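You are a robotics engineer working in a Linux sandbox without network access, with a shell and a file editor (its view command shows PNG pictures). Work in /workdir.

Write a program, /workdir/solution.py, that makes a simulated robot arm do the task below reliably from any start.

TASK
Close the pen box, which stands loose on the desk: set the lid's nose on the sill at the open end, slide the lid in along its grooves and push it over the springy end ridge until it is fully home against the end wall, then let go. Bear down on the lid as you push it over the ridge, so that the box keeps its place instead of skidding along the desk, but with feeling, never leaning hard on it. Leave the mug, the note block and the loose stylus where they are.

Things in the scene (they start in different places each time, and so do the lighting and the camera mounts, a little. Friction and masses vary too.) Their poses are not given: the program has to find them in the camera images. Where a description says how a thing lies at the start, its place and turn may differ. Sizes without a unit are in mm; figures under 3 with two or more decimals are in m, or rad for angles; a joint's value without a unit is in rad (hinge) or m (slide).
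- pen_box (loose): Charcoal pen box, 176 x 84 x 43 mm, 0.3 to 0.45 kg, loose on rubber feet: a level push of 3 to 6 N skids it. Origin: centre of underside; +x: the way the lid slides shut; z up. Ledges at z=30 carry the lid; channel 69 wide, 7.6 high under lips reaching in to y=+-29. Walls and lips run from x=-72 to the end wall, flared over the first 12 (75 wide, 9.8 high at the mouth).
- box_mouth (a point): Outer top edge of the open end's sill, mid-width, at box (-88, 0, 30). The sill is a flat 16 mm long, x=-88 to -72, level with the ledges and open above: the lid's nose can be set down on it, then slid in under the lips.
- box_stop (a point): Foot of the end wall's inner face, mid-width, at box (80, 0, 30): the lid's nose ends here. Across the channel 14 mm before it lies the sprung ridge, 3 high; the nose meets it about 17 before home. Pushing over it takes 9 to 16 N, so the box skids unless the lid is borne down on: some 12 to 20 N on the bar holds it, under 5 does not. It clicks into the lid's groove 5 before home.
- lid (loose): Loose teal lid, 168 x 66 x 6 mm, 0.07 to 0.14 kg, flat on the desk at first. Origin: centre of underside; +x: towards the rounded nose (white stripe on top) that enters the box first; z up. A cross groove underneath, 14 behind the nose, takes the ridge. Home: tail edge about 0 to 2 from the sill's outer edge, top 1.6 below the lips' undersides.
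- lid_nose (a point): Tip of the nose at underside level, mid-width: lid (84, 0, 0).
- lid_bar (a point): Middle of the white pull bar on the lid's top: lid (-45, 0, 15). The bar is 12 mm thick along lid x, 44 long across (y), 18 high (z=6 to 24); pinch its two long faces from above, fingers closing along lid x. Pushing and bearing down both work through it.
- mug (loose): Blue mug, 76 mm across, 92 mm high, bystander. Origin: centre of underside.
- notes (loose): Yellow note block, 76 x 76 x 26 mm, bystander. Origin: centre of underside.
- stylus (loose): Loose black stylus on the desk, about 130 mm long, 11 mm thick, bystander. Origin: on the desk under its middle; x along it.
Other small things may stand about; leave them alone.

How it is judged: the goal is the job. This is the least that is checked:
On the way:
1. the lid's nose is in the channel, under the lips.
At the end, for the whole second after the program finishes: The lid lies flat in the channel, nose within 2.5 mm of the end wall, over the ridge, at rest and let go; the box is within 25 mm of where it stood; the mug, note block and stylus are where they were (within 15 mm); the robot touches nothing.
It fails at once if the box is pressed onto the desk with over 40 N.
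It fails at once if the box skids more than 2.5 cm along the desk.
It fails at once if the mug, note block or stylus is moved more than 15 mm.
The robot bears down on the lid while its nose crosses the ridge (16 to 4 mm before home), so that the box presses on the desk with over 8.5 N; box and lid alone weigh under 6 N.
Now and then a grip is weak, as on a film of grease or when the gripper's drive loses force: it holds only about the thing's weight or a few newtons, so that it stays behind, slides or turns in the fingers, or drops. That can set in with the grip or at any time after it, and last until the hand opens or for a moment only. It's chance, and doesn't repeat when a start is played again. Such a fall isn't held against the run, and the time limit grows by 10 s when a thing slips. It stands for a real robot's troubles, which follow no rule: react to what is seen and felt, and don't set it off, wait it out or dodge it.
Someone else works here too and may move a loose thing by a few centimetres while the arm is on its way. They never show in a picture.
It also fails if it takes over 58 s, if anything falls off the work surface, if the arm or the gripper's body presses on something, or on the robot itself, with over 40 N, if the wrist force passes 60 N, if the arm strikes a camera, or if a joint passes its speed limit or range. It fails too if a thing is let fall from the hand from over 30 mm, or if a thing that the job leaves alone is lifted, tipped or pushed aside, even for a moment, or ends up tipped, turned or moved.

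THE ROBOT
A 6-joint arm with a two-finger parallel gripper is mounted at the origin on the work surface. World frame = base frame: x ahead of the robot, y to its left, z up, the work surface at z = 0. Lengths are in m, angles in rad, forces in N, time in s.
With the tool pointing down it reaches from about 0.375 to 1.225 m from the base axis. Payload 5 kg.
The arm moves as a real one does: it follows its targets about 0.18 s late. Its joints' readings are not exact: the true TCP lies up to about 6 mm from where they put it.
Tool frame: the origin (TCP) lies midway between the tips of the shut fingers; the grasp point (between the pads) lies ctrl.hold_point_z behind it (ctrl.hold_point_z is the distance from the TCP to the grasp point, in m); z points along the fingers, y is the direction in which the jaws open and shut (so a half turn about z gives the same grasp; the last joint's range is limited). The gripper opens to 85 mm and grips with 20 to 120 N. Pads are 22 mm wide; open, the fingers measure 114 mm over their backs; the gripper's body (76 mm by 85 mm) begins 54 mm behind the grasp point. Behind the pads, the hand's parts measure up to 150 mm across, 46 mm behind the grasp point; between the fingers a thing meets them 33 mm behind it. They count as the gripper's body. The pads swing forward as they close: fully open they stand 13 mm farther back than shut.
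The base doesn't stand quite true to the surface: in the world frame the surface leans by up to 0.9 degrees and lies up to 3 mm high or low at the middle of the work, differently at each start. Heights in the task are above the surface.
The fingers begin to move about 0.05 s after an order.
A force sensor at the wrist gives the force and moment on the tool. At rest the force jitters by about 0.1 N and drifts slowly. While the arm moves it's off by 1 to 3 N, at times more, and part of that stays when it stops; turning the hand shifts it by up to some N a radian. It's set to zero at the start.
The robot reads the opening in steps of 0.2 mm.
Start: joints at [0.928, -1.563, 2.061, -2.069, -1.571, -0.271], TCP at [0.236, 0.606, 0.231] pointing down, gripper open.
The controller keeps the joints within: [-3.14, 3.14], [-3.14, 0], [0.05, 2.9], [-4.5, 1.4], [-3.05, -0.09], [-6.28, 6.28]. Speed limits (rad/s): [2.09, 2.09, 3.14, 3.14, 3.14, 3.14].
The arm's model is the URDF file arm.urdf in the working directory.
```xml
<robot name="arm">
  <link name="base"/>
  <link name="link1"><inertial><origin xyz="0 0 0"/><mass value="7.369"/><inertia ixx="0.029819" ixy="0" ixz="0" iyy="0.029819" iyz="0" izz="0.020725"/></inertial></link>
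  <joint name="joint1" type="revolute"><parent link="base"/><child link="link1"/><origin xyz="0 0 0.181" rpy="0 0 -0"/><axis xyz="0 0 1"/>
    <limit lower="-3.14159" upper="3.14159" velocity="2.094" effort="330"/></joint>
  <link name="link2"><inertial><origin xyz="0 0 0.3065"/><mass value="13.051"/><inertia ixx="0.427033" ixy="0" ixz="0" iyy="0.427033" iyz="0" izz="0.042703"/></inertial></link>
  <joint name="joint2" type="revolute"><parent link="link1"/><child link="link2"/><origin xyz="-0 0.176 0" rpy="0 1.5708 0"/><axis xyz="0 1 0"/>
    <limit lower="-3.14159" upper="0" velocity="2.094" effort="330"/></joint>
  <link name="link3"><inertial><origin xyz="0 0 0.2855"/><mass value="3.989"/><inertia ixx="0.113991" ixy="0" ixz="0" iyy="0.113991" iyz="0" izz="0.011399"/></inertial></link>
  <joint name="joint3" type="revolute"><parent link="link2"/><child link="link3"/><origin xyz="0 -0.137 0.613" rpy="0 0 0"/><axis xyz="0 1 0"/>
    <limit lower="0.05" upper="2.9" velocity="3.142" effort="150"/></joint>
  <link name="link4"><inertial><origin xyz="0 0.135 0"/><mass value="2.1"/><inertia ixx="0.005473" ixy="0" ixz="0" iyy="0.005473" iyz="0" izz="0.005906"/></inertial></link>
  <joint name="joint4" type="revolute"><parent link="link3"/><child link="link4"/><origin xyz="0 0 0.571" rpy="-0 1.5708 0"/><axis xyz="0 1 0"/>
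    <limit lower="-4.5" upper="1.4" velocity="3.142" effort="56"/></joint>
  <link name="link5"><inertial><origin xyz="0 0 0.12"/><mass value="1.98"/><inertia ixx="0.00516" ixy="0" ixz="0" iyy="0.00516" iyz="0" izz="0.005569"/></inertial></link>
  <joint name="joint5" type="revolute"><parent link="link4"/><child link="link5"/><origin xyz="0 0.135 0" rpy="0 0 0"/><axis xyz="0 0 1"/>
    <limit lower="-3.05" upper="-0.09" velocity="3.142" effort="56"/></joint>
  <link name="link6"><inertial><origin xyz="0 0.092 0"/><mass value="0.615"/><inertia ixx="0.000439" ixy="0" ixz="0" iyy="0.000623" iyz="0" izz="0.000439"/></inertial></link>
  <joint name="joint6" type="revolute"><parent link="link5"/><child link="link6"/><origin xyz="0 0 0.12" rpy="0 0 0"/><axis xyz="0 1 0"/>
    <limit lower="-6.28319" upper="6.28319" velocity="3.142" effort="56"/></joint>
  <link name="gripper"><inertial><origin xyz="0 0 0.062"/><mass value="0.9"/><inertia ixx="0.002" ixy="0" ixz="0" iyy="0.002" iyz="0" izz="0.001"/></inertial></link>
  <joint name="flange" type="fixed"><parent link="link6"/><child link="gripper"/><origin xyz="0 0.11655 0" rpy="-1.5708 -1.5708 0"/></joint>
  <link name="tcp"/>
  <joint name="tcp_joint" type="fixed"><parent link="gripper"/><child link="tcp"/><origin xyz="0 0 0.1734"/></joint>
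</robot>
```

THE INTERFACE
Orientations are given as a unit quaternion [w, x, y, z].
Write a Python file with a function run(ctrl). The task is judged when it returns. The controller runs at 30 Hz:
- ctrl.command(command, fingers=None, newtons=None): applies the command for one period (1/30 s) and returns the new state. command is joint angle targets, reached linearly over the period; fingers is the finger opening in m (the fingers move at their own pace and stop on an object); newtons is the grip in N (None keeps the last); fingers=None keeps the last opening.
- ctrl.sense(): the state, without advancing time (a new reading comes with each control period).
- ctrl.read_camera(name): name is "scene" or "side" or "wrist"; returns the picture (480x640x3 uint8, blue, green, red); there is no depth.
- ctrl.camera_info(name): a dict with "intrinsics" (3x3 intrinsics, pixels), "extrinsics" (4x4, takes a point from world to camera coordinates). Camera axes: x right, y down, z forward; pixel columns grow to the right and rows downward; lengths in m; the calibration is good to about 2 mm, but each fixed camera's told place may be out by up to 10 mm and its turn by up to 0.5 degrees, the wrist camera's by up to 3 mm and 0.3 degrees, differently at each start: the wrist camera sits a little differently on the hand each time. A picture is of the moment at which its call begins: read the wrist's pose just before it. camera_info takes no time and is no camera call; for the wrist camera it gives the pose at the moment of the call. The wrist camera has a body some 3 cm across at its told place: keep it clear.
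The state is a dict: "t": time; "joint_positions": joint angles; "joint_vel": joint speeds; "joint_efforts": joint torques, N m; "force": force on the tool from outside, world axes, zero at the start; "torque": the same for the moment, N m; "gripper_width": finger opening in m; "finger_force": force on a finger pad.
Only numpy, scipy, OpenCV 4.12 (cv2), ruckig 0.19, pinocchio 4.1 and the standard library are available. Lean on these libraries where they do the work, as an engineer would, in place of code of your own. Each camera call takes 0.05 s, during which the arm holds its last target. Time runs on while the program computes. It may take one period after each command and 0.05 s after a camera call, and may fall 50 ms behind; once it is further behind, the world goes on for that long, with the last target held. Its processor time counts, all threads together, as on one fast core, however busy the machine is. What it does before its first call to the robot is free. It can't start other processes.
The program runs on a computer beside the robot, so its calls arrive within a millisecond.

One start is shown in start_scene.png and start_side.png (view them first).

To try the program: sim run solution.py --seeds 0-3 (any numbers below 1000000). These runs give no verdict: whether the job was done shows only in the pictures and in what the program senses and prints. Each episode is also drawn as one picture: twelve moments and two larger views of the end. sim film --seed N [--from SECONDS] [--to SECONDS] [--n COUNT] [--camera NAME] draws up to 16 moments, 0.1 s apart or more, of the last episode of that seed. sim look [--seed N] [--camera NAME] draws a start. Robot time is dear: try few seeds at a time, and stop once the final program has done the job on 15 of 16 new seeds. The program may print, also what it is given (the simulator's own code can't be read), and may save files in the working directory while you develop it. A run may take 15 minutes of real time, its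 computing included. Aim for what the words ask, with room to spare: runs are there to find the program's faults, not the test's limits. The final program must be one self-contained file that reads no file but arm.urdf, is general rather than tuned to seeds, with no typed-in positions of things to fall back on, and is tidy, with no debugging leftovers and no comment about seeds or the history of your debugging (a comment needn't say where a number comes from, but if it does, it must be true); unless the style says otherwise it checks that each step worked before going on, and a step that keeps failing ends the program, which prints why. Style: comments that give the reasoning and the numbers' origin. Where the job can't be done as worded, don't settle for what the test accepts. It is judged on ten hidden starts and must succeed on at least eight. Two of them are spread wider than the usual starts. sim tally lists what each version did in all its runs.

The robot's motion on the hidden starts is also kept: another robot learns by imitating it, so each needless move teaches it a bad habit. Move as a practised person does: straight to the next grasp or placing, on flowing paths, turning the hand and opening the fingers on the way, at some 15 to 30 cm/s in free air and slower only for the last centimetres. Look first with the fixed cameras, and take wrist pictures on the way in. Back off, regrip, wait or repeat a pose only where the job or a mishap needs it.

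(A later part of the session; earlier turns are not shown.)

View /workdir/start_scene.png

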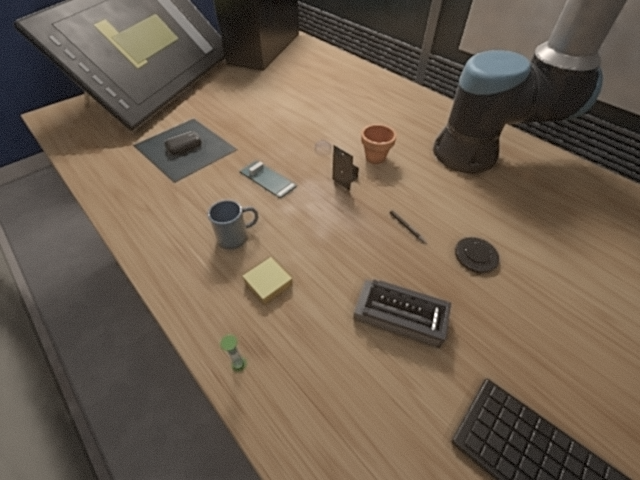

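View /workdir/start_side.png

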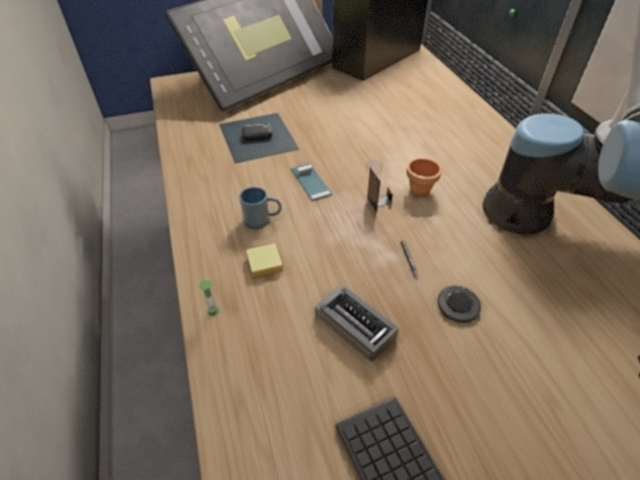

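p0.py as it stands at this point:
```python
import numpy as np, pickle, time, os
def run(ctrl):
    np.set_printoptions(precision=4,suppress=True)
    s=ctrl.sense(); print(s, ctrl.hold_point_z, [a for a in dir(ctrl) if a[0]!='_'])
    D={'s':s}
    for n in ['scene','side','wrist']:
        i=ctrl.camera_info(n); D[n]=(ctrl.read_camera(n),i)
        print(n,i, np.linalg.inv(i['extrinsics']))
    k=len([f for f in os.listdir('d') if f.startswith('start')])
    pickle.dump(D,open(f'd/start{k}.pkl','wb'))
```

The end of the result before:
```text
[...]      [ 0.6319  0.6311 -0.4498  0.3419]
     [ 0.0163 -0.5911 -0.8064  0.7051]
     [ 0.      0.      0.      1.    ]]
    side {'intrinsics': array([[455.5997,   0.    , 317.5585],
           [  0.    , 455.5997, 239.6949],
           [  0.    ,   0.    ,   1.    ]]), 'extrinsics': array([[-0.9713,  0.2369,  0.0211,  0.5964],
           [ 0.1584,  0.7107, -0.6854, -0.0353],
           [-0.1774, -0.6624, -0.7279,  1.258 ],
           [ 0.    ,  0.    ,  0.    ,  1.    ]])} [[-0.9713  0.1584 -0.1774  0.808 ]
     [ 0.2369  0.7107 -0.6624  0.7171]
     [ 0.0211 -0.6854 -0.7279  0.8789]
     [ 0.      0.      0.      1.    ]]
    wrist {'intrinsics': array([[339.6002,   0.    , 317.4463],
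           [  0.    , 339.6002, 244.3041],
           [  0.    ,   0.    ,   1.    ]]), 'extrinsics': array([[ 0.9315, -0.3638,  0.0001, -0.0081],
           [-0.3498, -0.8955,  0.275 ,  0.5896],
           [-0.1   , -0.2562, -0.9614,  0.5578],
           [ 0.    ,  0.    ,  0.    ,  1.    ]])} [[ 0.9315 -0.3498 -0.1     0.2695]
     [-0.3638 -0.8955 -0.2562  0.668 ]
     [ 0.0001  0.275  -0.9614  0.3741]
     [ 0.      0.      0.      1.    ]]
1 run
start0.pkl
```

```bash
cd /workdir; sed -i '/print(/d' p0.py; sed -i 's/^    np.set_print.*/    s=ctrl.sense()/' p0.py; sim run p0.py --seeds 1-11 | tail -3; cat > r.py <<'E'
import pickle,cv2,numpy as np
rows=[]
for k in range(12):
    D=pickle.load(open(f'd/start{k}.pkl','rb'))
    r=[]
    for n in ['scene','side']:
        im,i=D[n];P=i['intrinsics']@i['extrinsics'][:3]
        # top view: col = -y, row=-x
        s=0.002; A=np.array([[0,-s,1.05],[-s,0,0.5],[0,0,0.02],[0,0,1]])
        r.append(cv2.warpPerspective(im,P@A,(500,420),flags=cv2.WARP_INVERSE_MAP|cv2.INTER_CUBIC))
    rows.append(np.hstack(r)); print(k,np.linalg.inv(D['scene'][1]['extrinsics'])[:3,3],np.linalg.inv(D['side'][1]['extrinsics'])[:3,3],np.linalg.inv(D['wrist'][1]['extrinsics'])[:3,3],D['wrist'][1]['intrinsics'][0,0])
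cv2.imwrite('m.png',np.vstack([np.hstack(rows[i:i+2]) for i in range(4,12,2)]))
E
python r.py
```

View /workdir/m.png

```text
seed 11: ran (1.45 s)
  peaks (forces smoothed over 0.04 s; joint_speed as a share of its limit): {'wrist_N': 0.03, 'joint_speed': 0.0}
11 run
0 [0.90277612 0.34192629 0.70505233] [0.80804159 0.71705001 0.87887124] [0.26950669 0.66799161 0.37409867] 339.6001780638834
1 [0.91821082 0.35146558 0.6844576 ] [0.80289268 0.73465438 0.9168179 ] [0.2695065  0.66799394 0.37409435] 339.6001780638834
2 [0.91566683 0.32583611 0.6543809 ] [0.81812114 0.73934134 0.88254828] [0.26950733 0.66799138 0.3740973 ] 339.6001780638834
3 [0.91094933 0.33968727 0.68668124] [0.77425226 0.74827591 0.87631403] [0.26950657 0.66799234 0.3740979 ] 339.6001780638834
4 [0.92343076 0.36823773 0.68531328] [0.8301862  0.71135199 0.89943637] [0.2695075  0.66799038 0.37409724] 339.6001780638834
5 [0.91112623 0.32855301 0.688756  ] [0.78751418 0.72411429 0.9010339 ] [0.26950636 0.66799423 0.37409567] 339.6001780638834
6 [0.91287579 0.3418329  0.69183815] [0.81585784 0.72784663 0.88877516] [0.26950701 0.66799146 0.37409753] 339.6001780638834
7 [0.88917616 0.3275705  0.6667913 ] [0.78281543 0.71200471 0.90396895] [0.26950787 0.66798986 0.37409697] 339.6001780638834
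8 [0.94029594 0.34953526 0.65540518] [0.82496357 0.72563931 0.90990587] [0.26950648 0.66799393 0.37409479] 339.6001780638834
9 [0.91440456 0.36057239 0.66418184] [0.82913641 0.74693229 0.88415968] [0.26950727 0.66799275 0.37409372] 339.6001780638834
10 [0.91301037 0.35252447 0.68312299] [0.8316619  0.74293342 0.91383595] [0.26950698 0.66799176 0.37409724] 339.6001780638834
11 [0.89263063 0.36863082 0.67841805] [0.81065953 0.72639579 0.91176369] [0.26950734 0.66799233 0.37409386] 339.6001780638834
```

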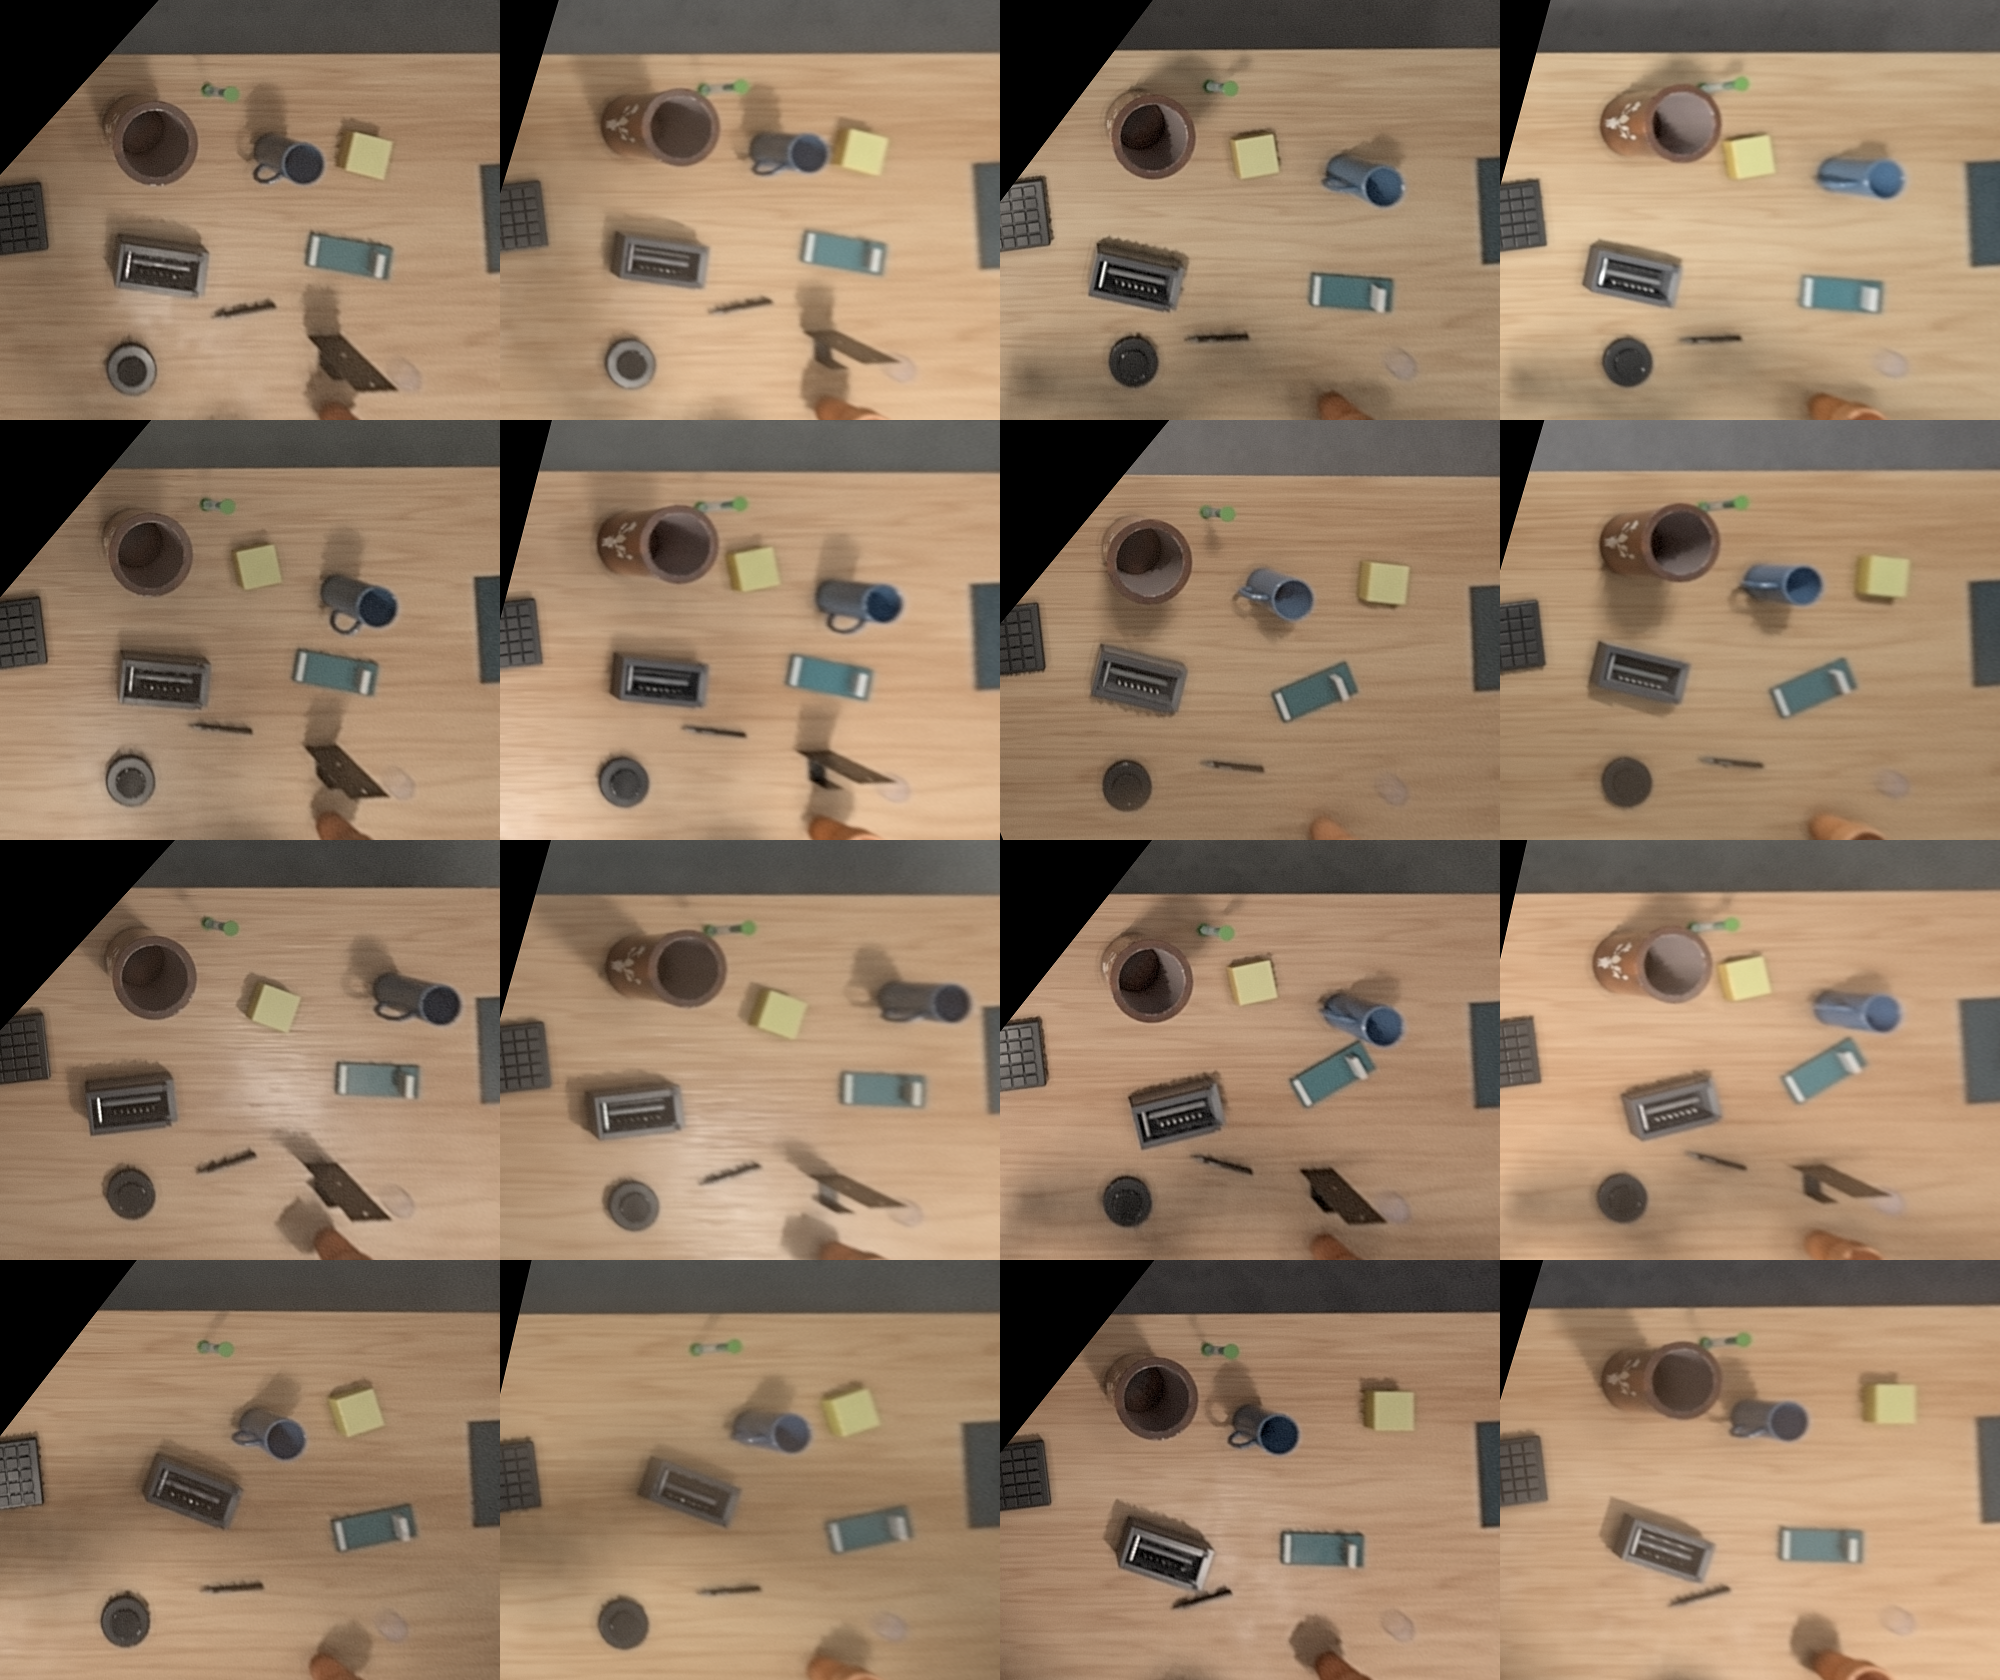

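```bash
cd /workdir; cat > kin.py <<'E'
import numpy as np, pinocchio as pin
M=pin.buildModelFromUrdf('arm.urdf'); Dd=M.createData(); F=M.getFrameId('tcp')
def fk(q):
    pin.framesForwardKinematics(M,Dd,np.asarray(q,float)); return Dd.oMf[F].homogeneous.copy()
def ik(T,q):
    q=np.array(q,float)
    for _ in range(20):
        e=pin.log6(pin.SE3(np.linalg.inv(fk(q))@T)).vector
        if np.abs(e).max()<1e-7:break
        q+=np.linalg.solve(pin.computeFrameJacobian(M,Dd,q,F),e)
    return q
E
cat > r2.py <<'E'
from kin import *
import pickle,cv2
np.set_printoptions(precision=4,suppress=True)
D=pickle.load(open('d/start0.pkl','rb'))
T=fk(D['s']['joint_positions']);print(T);print(np.linalg.inv(T)@np.linalg.inv(D['wrist'][1]['extrinsics']))
im,i=D['scene'];P=i['intrinsics']@i['extrinsics'][:3]
for uv,z in [((270,213),.024),((311,235),.006),((374,265),.03),((414,326),.04)]:
    H=P@np.array([[1,0,0],[0,1,0],[0,0,z],[0,0,1]]);p=np.linalg.solve(H,[*uv,1]);print(p[:2]/p[2])
E
python r2.py
```

```text
[[ 0.3633  0.9317  0.0001  0.2362]
 [ 0.9317 -0.3633  0.0001  0.6056]
 [ 0.0001  0.     -1.      0.2313]
 [ 0.      0.      0.      1.    ]]
[[-0.0006 -0.9614 -0.2751  0.0703]
 [ 1.     -0.0006 -0.0001  0.0084]
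 [-0.0001 -0.2751  0.9614 -0.1428]
 [ 0.      0.      0.      1.    ]]
[ 0.6303 -0.1746]
[ 0.5839 -0.0661]
[0.5356 0.1031]
[0.5788 0.2589]
```

```bash
cd /workdir; cat > p1.py <<'E'
exec(open('kin.py').read())
import pickle,cv2
def pose(p,yaw):
    c,s=np.cos(yaw),np.sin(yaw);T=np.eye(4);T[:3,:3]=np.array([[s,-c,0],[-c,-s,0],[0,0,-1]]).T;T[:3,3]=p;return T
def run(ctrl):
    s=ctrl.sense();q=np.array(s['joint_positions']);log=[];pics=[]
    def go(T,dur,f=None,shots=0):
        nonlocal q
        q1=ik(T,q);n=int(dur*30)
        for k in range(1,n+1):
            u=k/n;u=u**3*(10-15*u+6*u*u);c=q+(q1-q)*u;log.append((c,ctrl.command(c,fingers=f)))
            if shots and k%shots==0: shot()
        q=q1
        for k in range(12):log.append((q,ctrl.command(q)))
    def shot():
        s=ctrl.sense();i=ctrl.camera_info('wrist');pics.append((ctrl.read_camera('wrist'),i,s))
    yb=np.arctan2(.156,.043);yl=np.arctan2(.1085,-.0464)
    go(pose([.55,.18,.2],yb),2,.04,20);shot()
    go(pose([.6303,-.1746,.12],yl),2,.04,15);shot()
    go(pose([.6303,-.1746,.04],yl),1,.04);shot()
    go(pose([.50,-.03,.07],yb),1.5,.012);shot()
    go(pose([.53,.09,.07],yb),1,.012);shot()
    pickle.dump((log,pics),open('d/s1.pkl','wb'))
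E
sim run p1.py --seeds 0-0; python -c "
import pickle,cv2,numpy as np
l,p=pickle.load(open('d/s1.pkl','rb'));print(len(p))
im=[x[0] for x in p]
cv2.imwrite('m.png',np.vstack([np.hstack(im[i:i+3]) for i in range(0,12,3)]))"
```

View /workdir/m.png

```text
seed 0: ran (11.4 s)
  peaks (forces smoothed over 0.04 s; joint_speed as a share of its limit): {'wrist_N': 2.81, 'joint_speed': 0.4}
seed 0 drawn, picture: /workdir/pics/film_13_0.png
1 run
12
```

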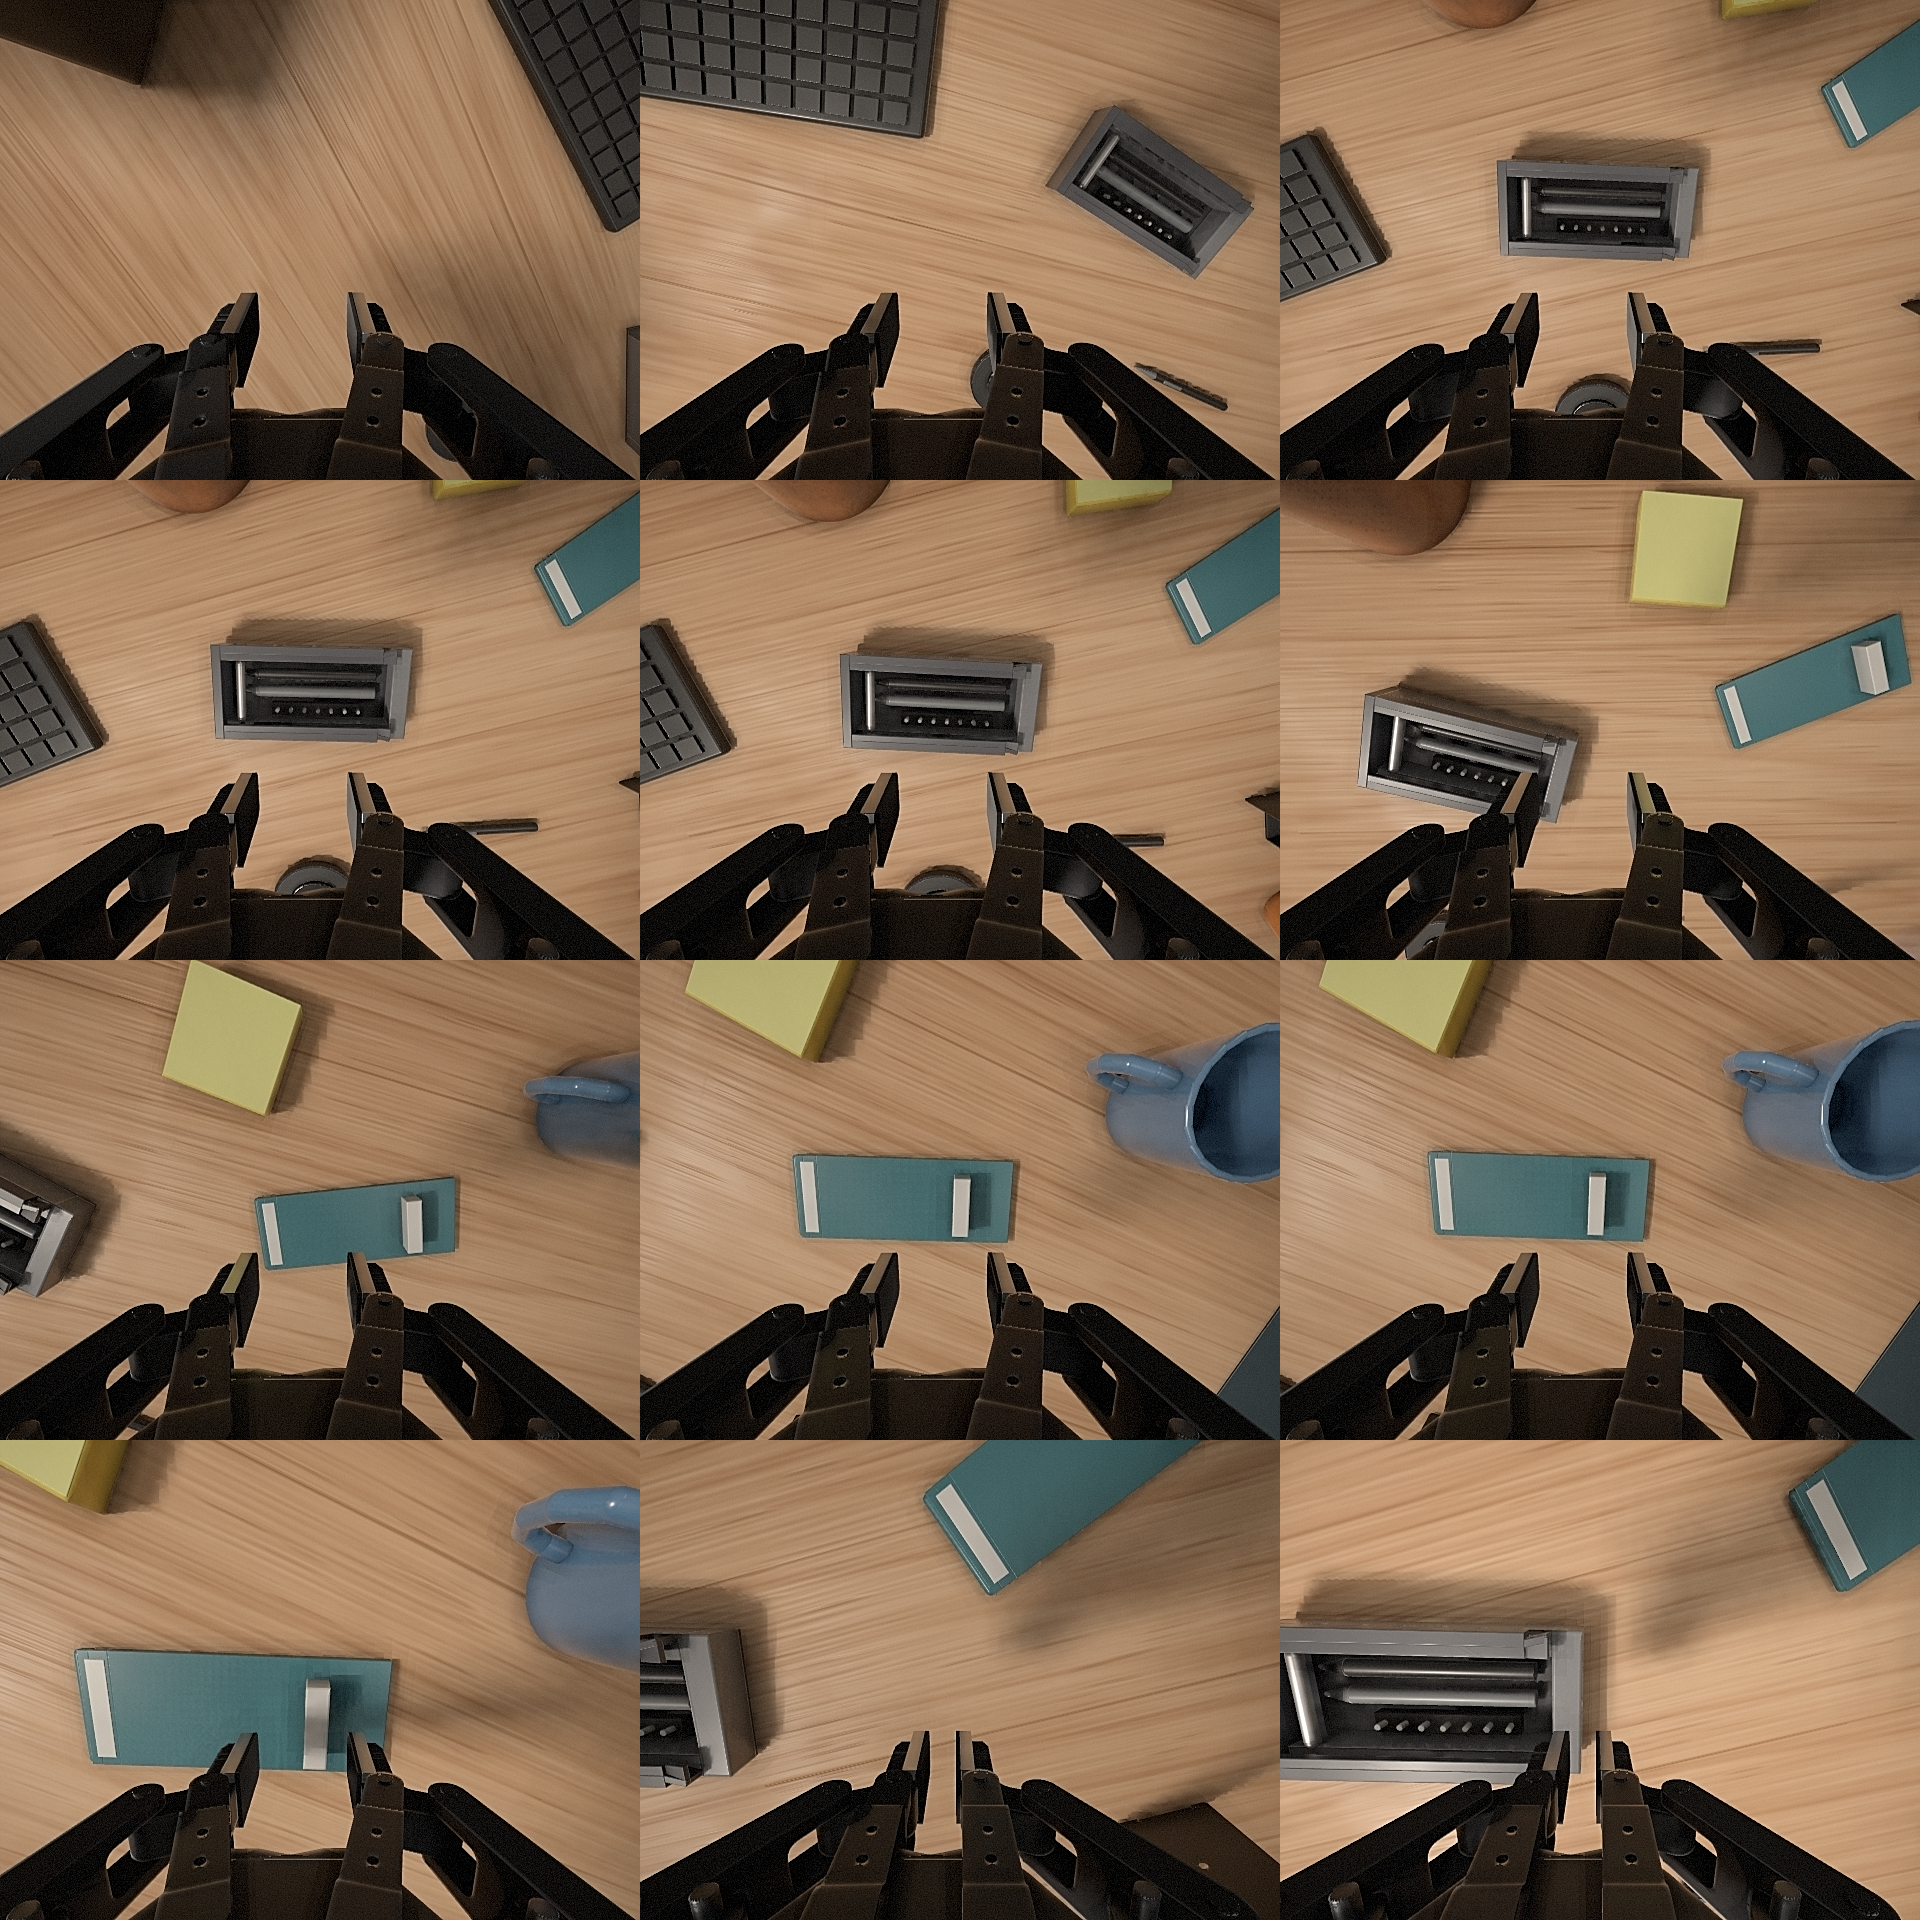

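```bash
cd /workdir; python -c "import matplotlib" ; cat > plot.py <<'E'
import numpy as np,cv2
def plot(t,series,fn,W=1600,H=220):
    out=[]
    for name,Y in series:
        Y=np.array(Y,float).reshape(len(t),-1);im=np.full((H,W,3),255,np.uint8)
        lo,hi=np.nanmin(Y),np.nanmax(Y);hi+=1e-9
        X=lambda a:(60+(np.array(a)-t[0])/(t[-1]-t[0])*(W-70))
        Yp=lambda a:H-15-(a-lo)/(hi-lo)*(H-30)
        st=10**np.floor(np.log10((hi-lo)/2));st*= 5 if (hi-lo)/st>15 else 2 if (hi-lo)/st>8 else 1
        for v in np.arange(np.ceil(lo/st)*st,hi,st):
            cv2.line(im,(60,int(Yp(v))),(W,int(Yp(v))),(220,)*3);cv2.putText(im,f'{v:.3g}' if abs(v)>1e-9 else '0',(2,int(Yp(v))+4),0,.4,(0,0,0))
        for v in np.arange(np.ceil(t[0]),t[-1]):
            cv2.line(im,(int(X(v)),0),(int(X(v)),H),(220,)*3);cv2.putText(im,f'{v:.0f}',(int(X(v)),H-2),0,.4,(0,0,0))
        for j in range(Y.shape[1]):
            cv2.polylines(im,[np.int32(np.c_[X(t),Yp(Y[:,j])]*16)],False,[(0,0,220),(0,160,0),(220,0,0),(0,160,200),(180,0,180),(0,0,0)][j%6],1,cv2.LINE_AA,4)
        cv2.putText(im,name,(70,14),0,.5,(0,0,0));out.append(im)
    cv2.imwrite(fn,np.vstack(out))
E
cat > r3.py <<'E'
from kin import *;from plot import plot
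import pickle
np.set_printoptions(precision=5,suppress=True)
l,p=pickle.load(open('d/s1.pkl','rb'))
for im,i,s in p: print(s['t'],(np.linalg.inv(fk(s['joint_positions']))@np.linalg.inv(i['extrinsics']))[:3,3])
t=np.array([s['t'] for c,s in l])
plot(t,[('cmd/pos',[np.r_[fk(c)[:3,3],fk(s['joint_positions'])[:3,3]] for c,s in l]),('err',[1e3*(fk(c)[:3,3]-fk(s['joint_positions'])[:3,3]) for c,s in l]),('F',[s['force'] for c,s in l]),('M',[s['torque'] for c,s in l]),('w',[s['gripper_width'] for c,s in l])],'m.png')
for c,s in l[-14:]:print(s['t'],1e3*(fk(c)[:3,3]-fk(s['joint_positions'])[:3,3]))
E
python r3.py
```

View /workdir/m.png

```text
0.6667 [ 0.07025  0.00841 -0.14275]
1.3833 [ 0.07025  0.00842 -0.14275]
2.1 [ 0.07026  0.00842 -0.14275]
2.55 [ 0.07025  0.00842 -0.14275]
3.1 [ 0.07025  0.00841 -0.14275]
3.65 [ 0.07026  0.00841 -0.14275]
4.2 [ 0.07025  0.00841 -0.14274]
4.75 [ 0.07025  0.00841 -0.14274]
5.2 [ 0.07025  0.00841 -0.14274]
6.65 [ 0.07026  0.00842 -0.14275]
8.6 [ 0.07026  0.00842 -0.14275]
10.05 [ 0.07026  0.00842 -0.14275]
9.6167 [ 1.40988 10.57855 -0.11377]
9.65 [ 1.01867  7.73893 -0.08301]
9.6833 [ 0.72623  5.5041  -0.056  ]
9.7167 [ 0.50733  3.84765 -0.03918]
9.75 [ 0.35545  2.64997 -0.0239 ]
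9.7833 [ 0.25034  1.81    -0.01244]
9.8167 [ 0.17418  1.22705 -0.00998]
9.85 [0.12331 0.83039 0.00025]
9.8833 [ 0.08453  0.5584  -0.00182]
9.9167 [ 0.05883  0.376   -0.00065]
9.95 [0.03744 0.2532  0.00011]
9.9833 [0.02711 0.1694  0.0014 ]
10.0167 [0.02182 0.1139  0.00123]
10.05 [ 0.01138  0.07485 -0.0019 ]
Traceback (most recent call last):
  File "<string>", line 1, in <module>
    import matplotlib
ModuleNotFoundError: No module named 'matplotlib'
```

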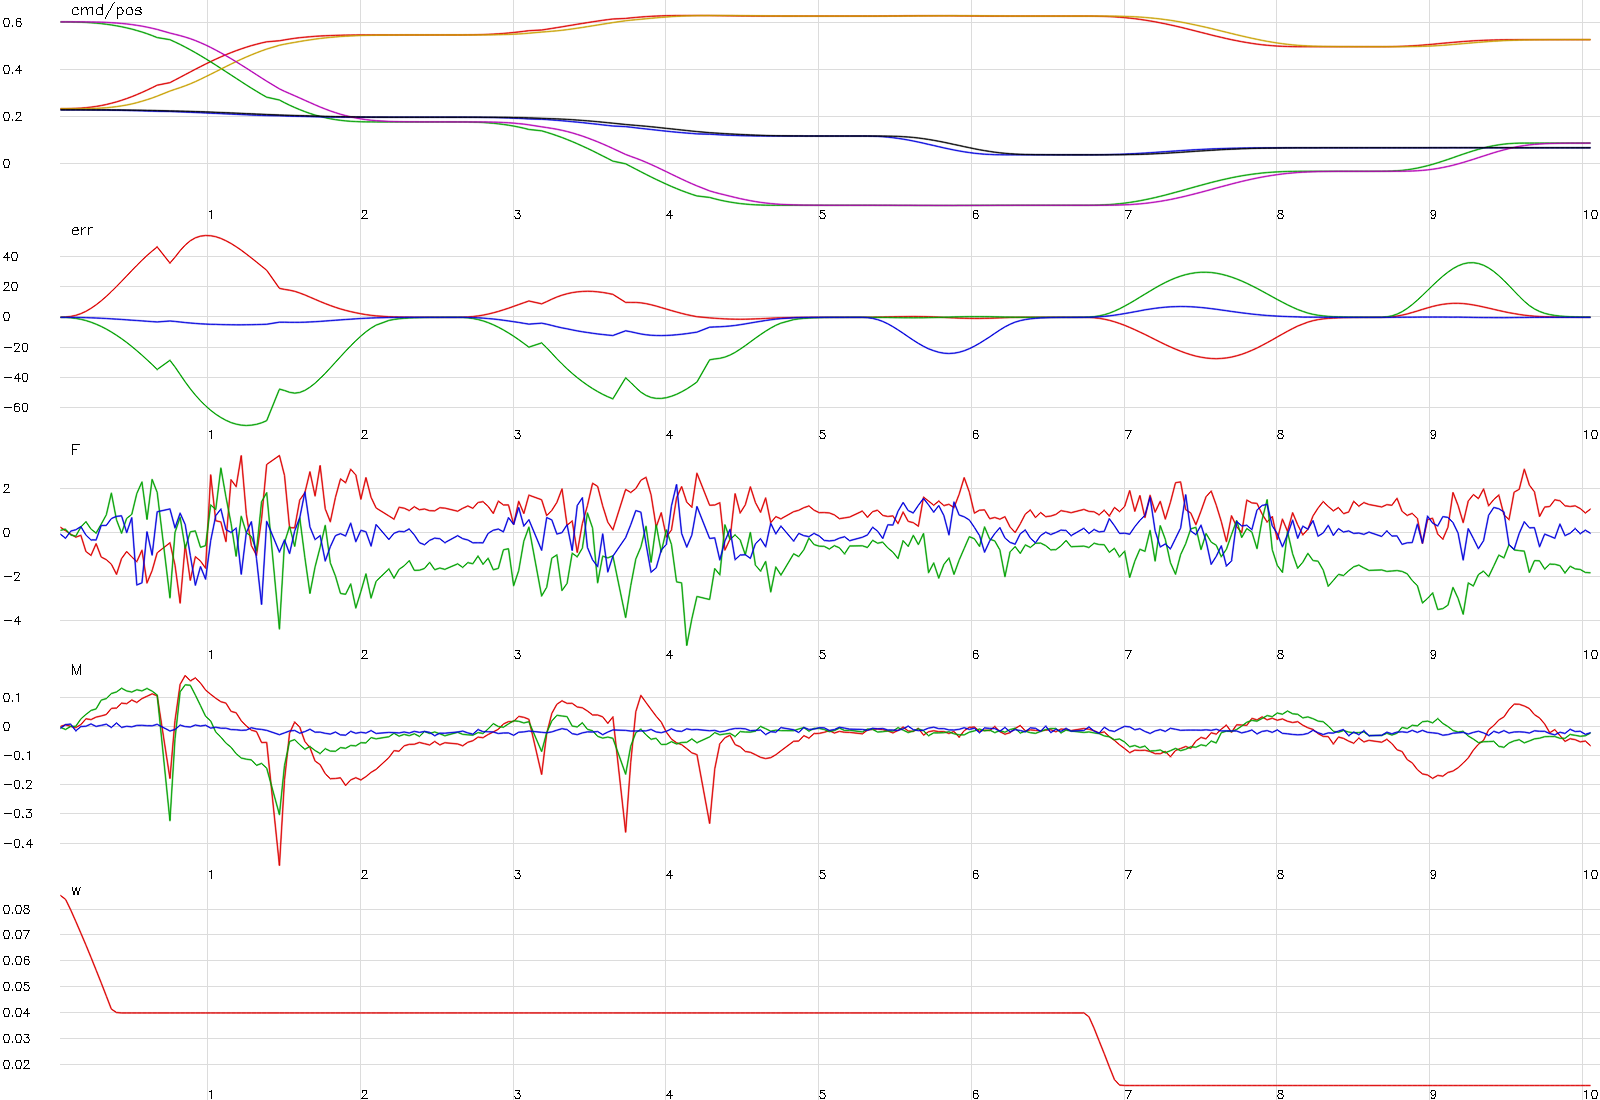

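```bash
cd /workdir; python -c "
import pickle,cv2,numpy as np
l,p=pickle.load(open('d/s1.pkl','rb'))
def c(i,x,y,w=300,h=200,k=3):
    a=p[i][0][y:y+h,x:x+w];a=(255*(a/255.)**.7).astype('u1');return cv2.resize(a,None,fx=k,fy=k,interpolation=cv2.INTER_CUBIC)
cv2.imwrite('m.png',np.vstack([np.hstack([c(11,40,160),c(10,0,170)]),np.hstack([c(1,340,90),c(5,50,170)]),np.hstack([c(9,60,170),c(4,160,130)])]))"
```

View /workdir/m.png

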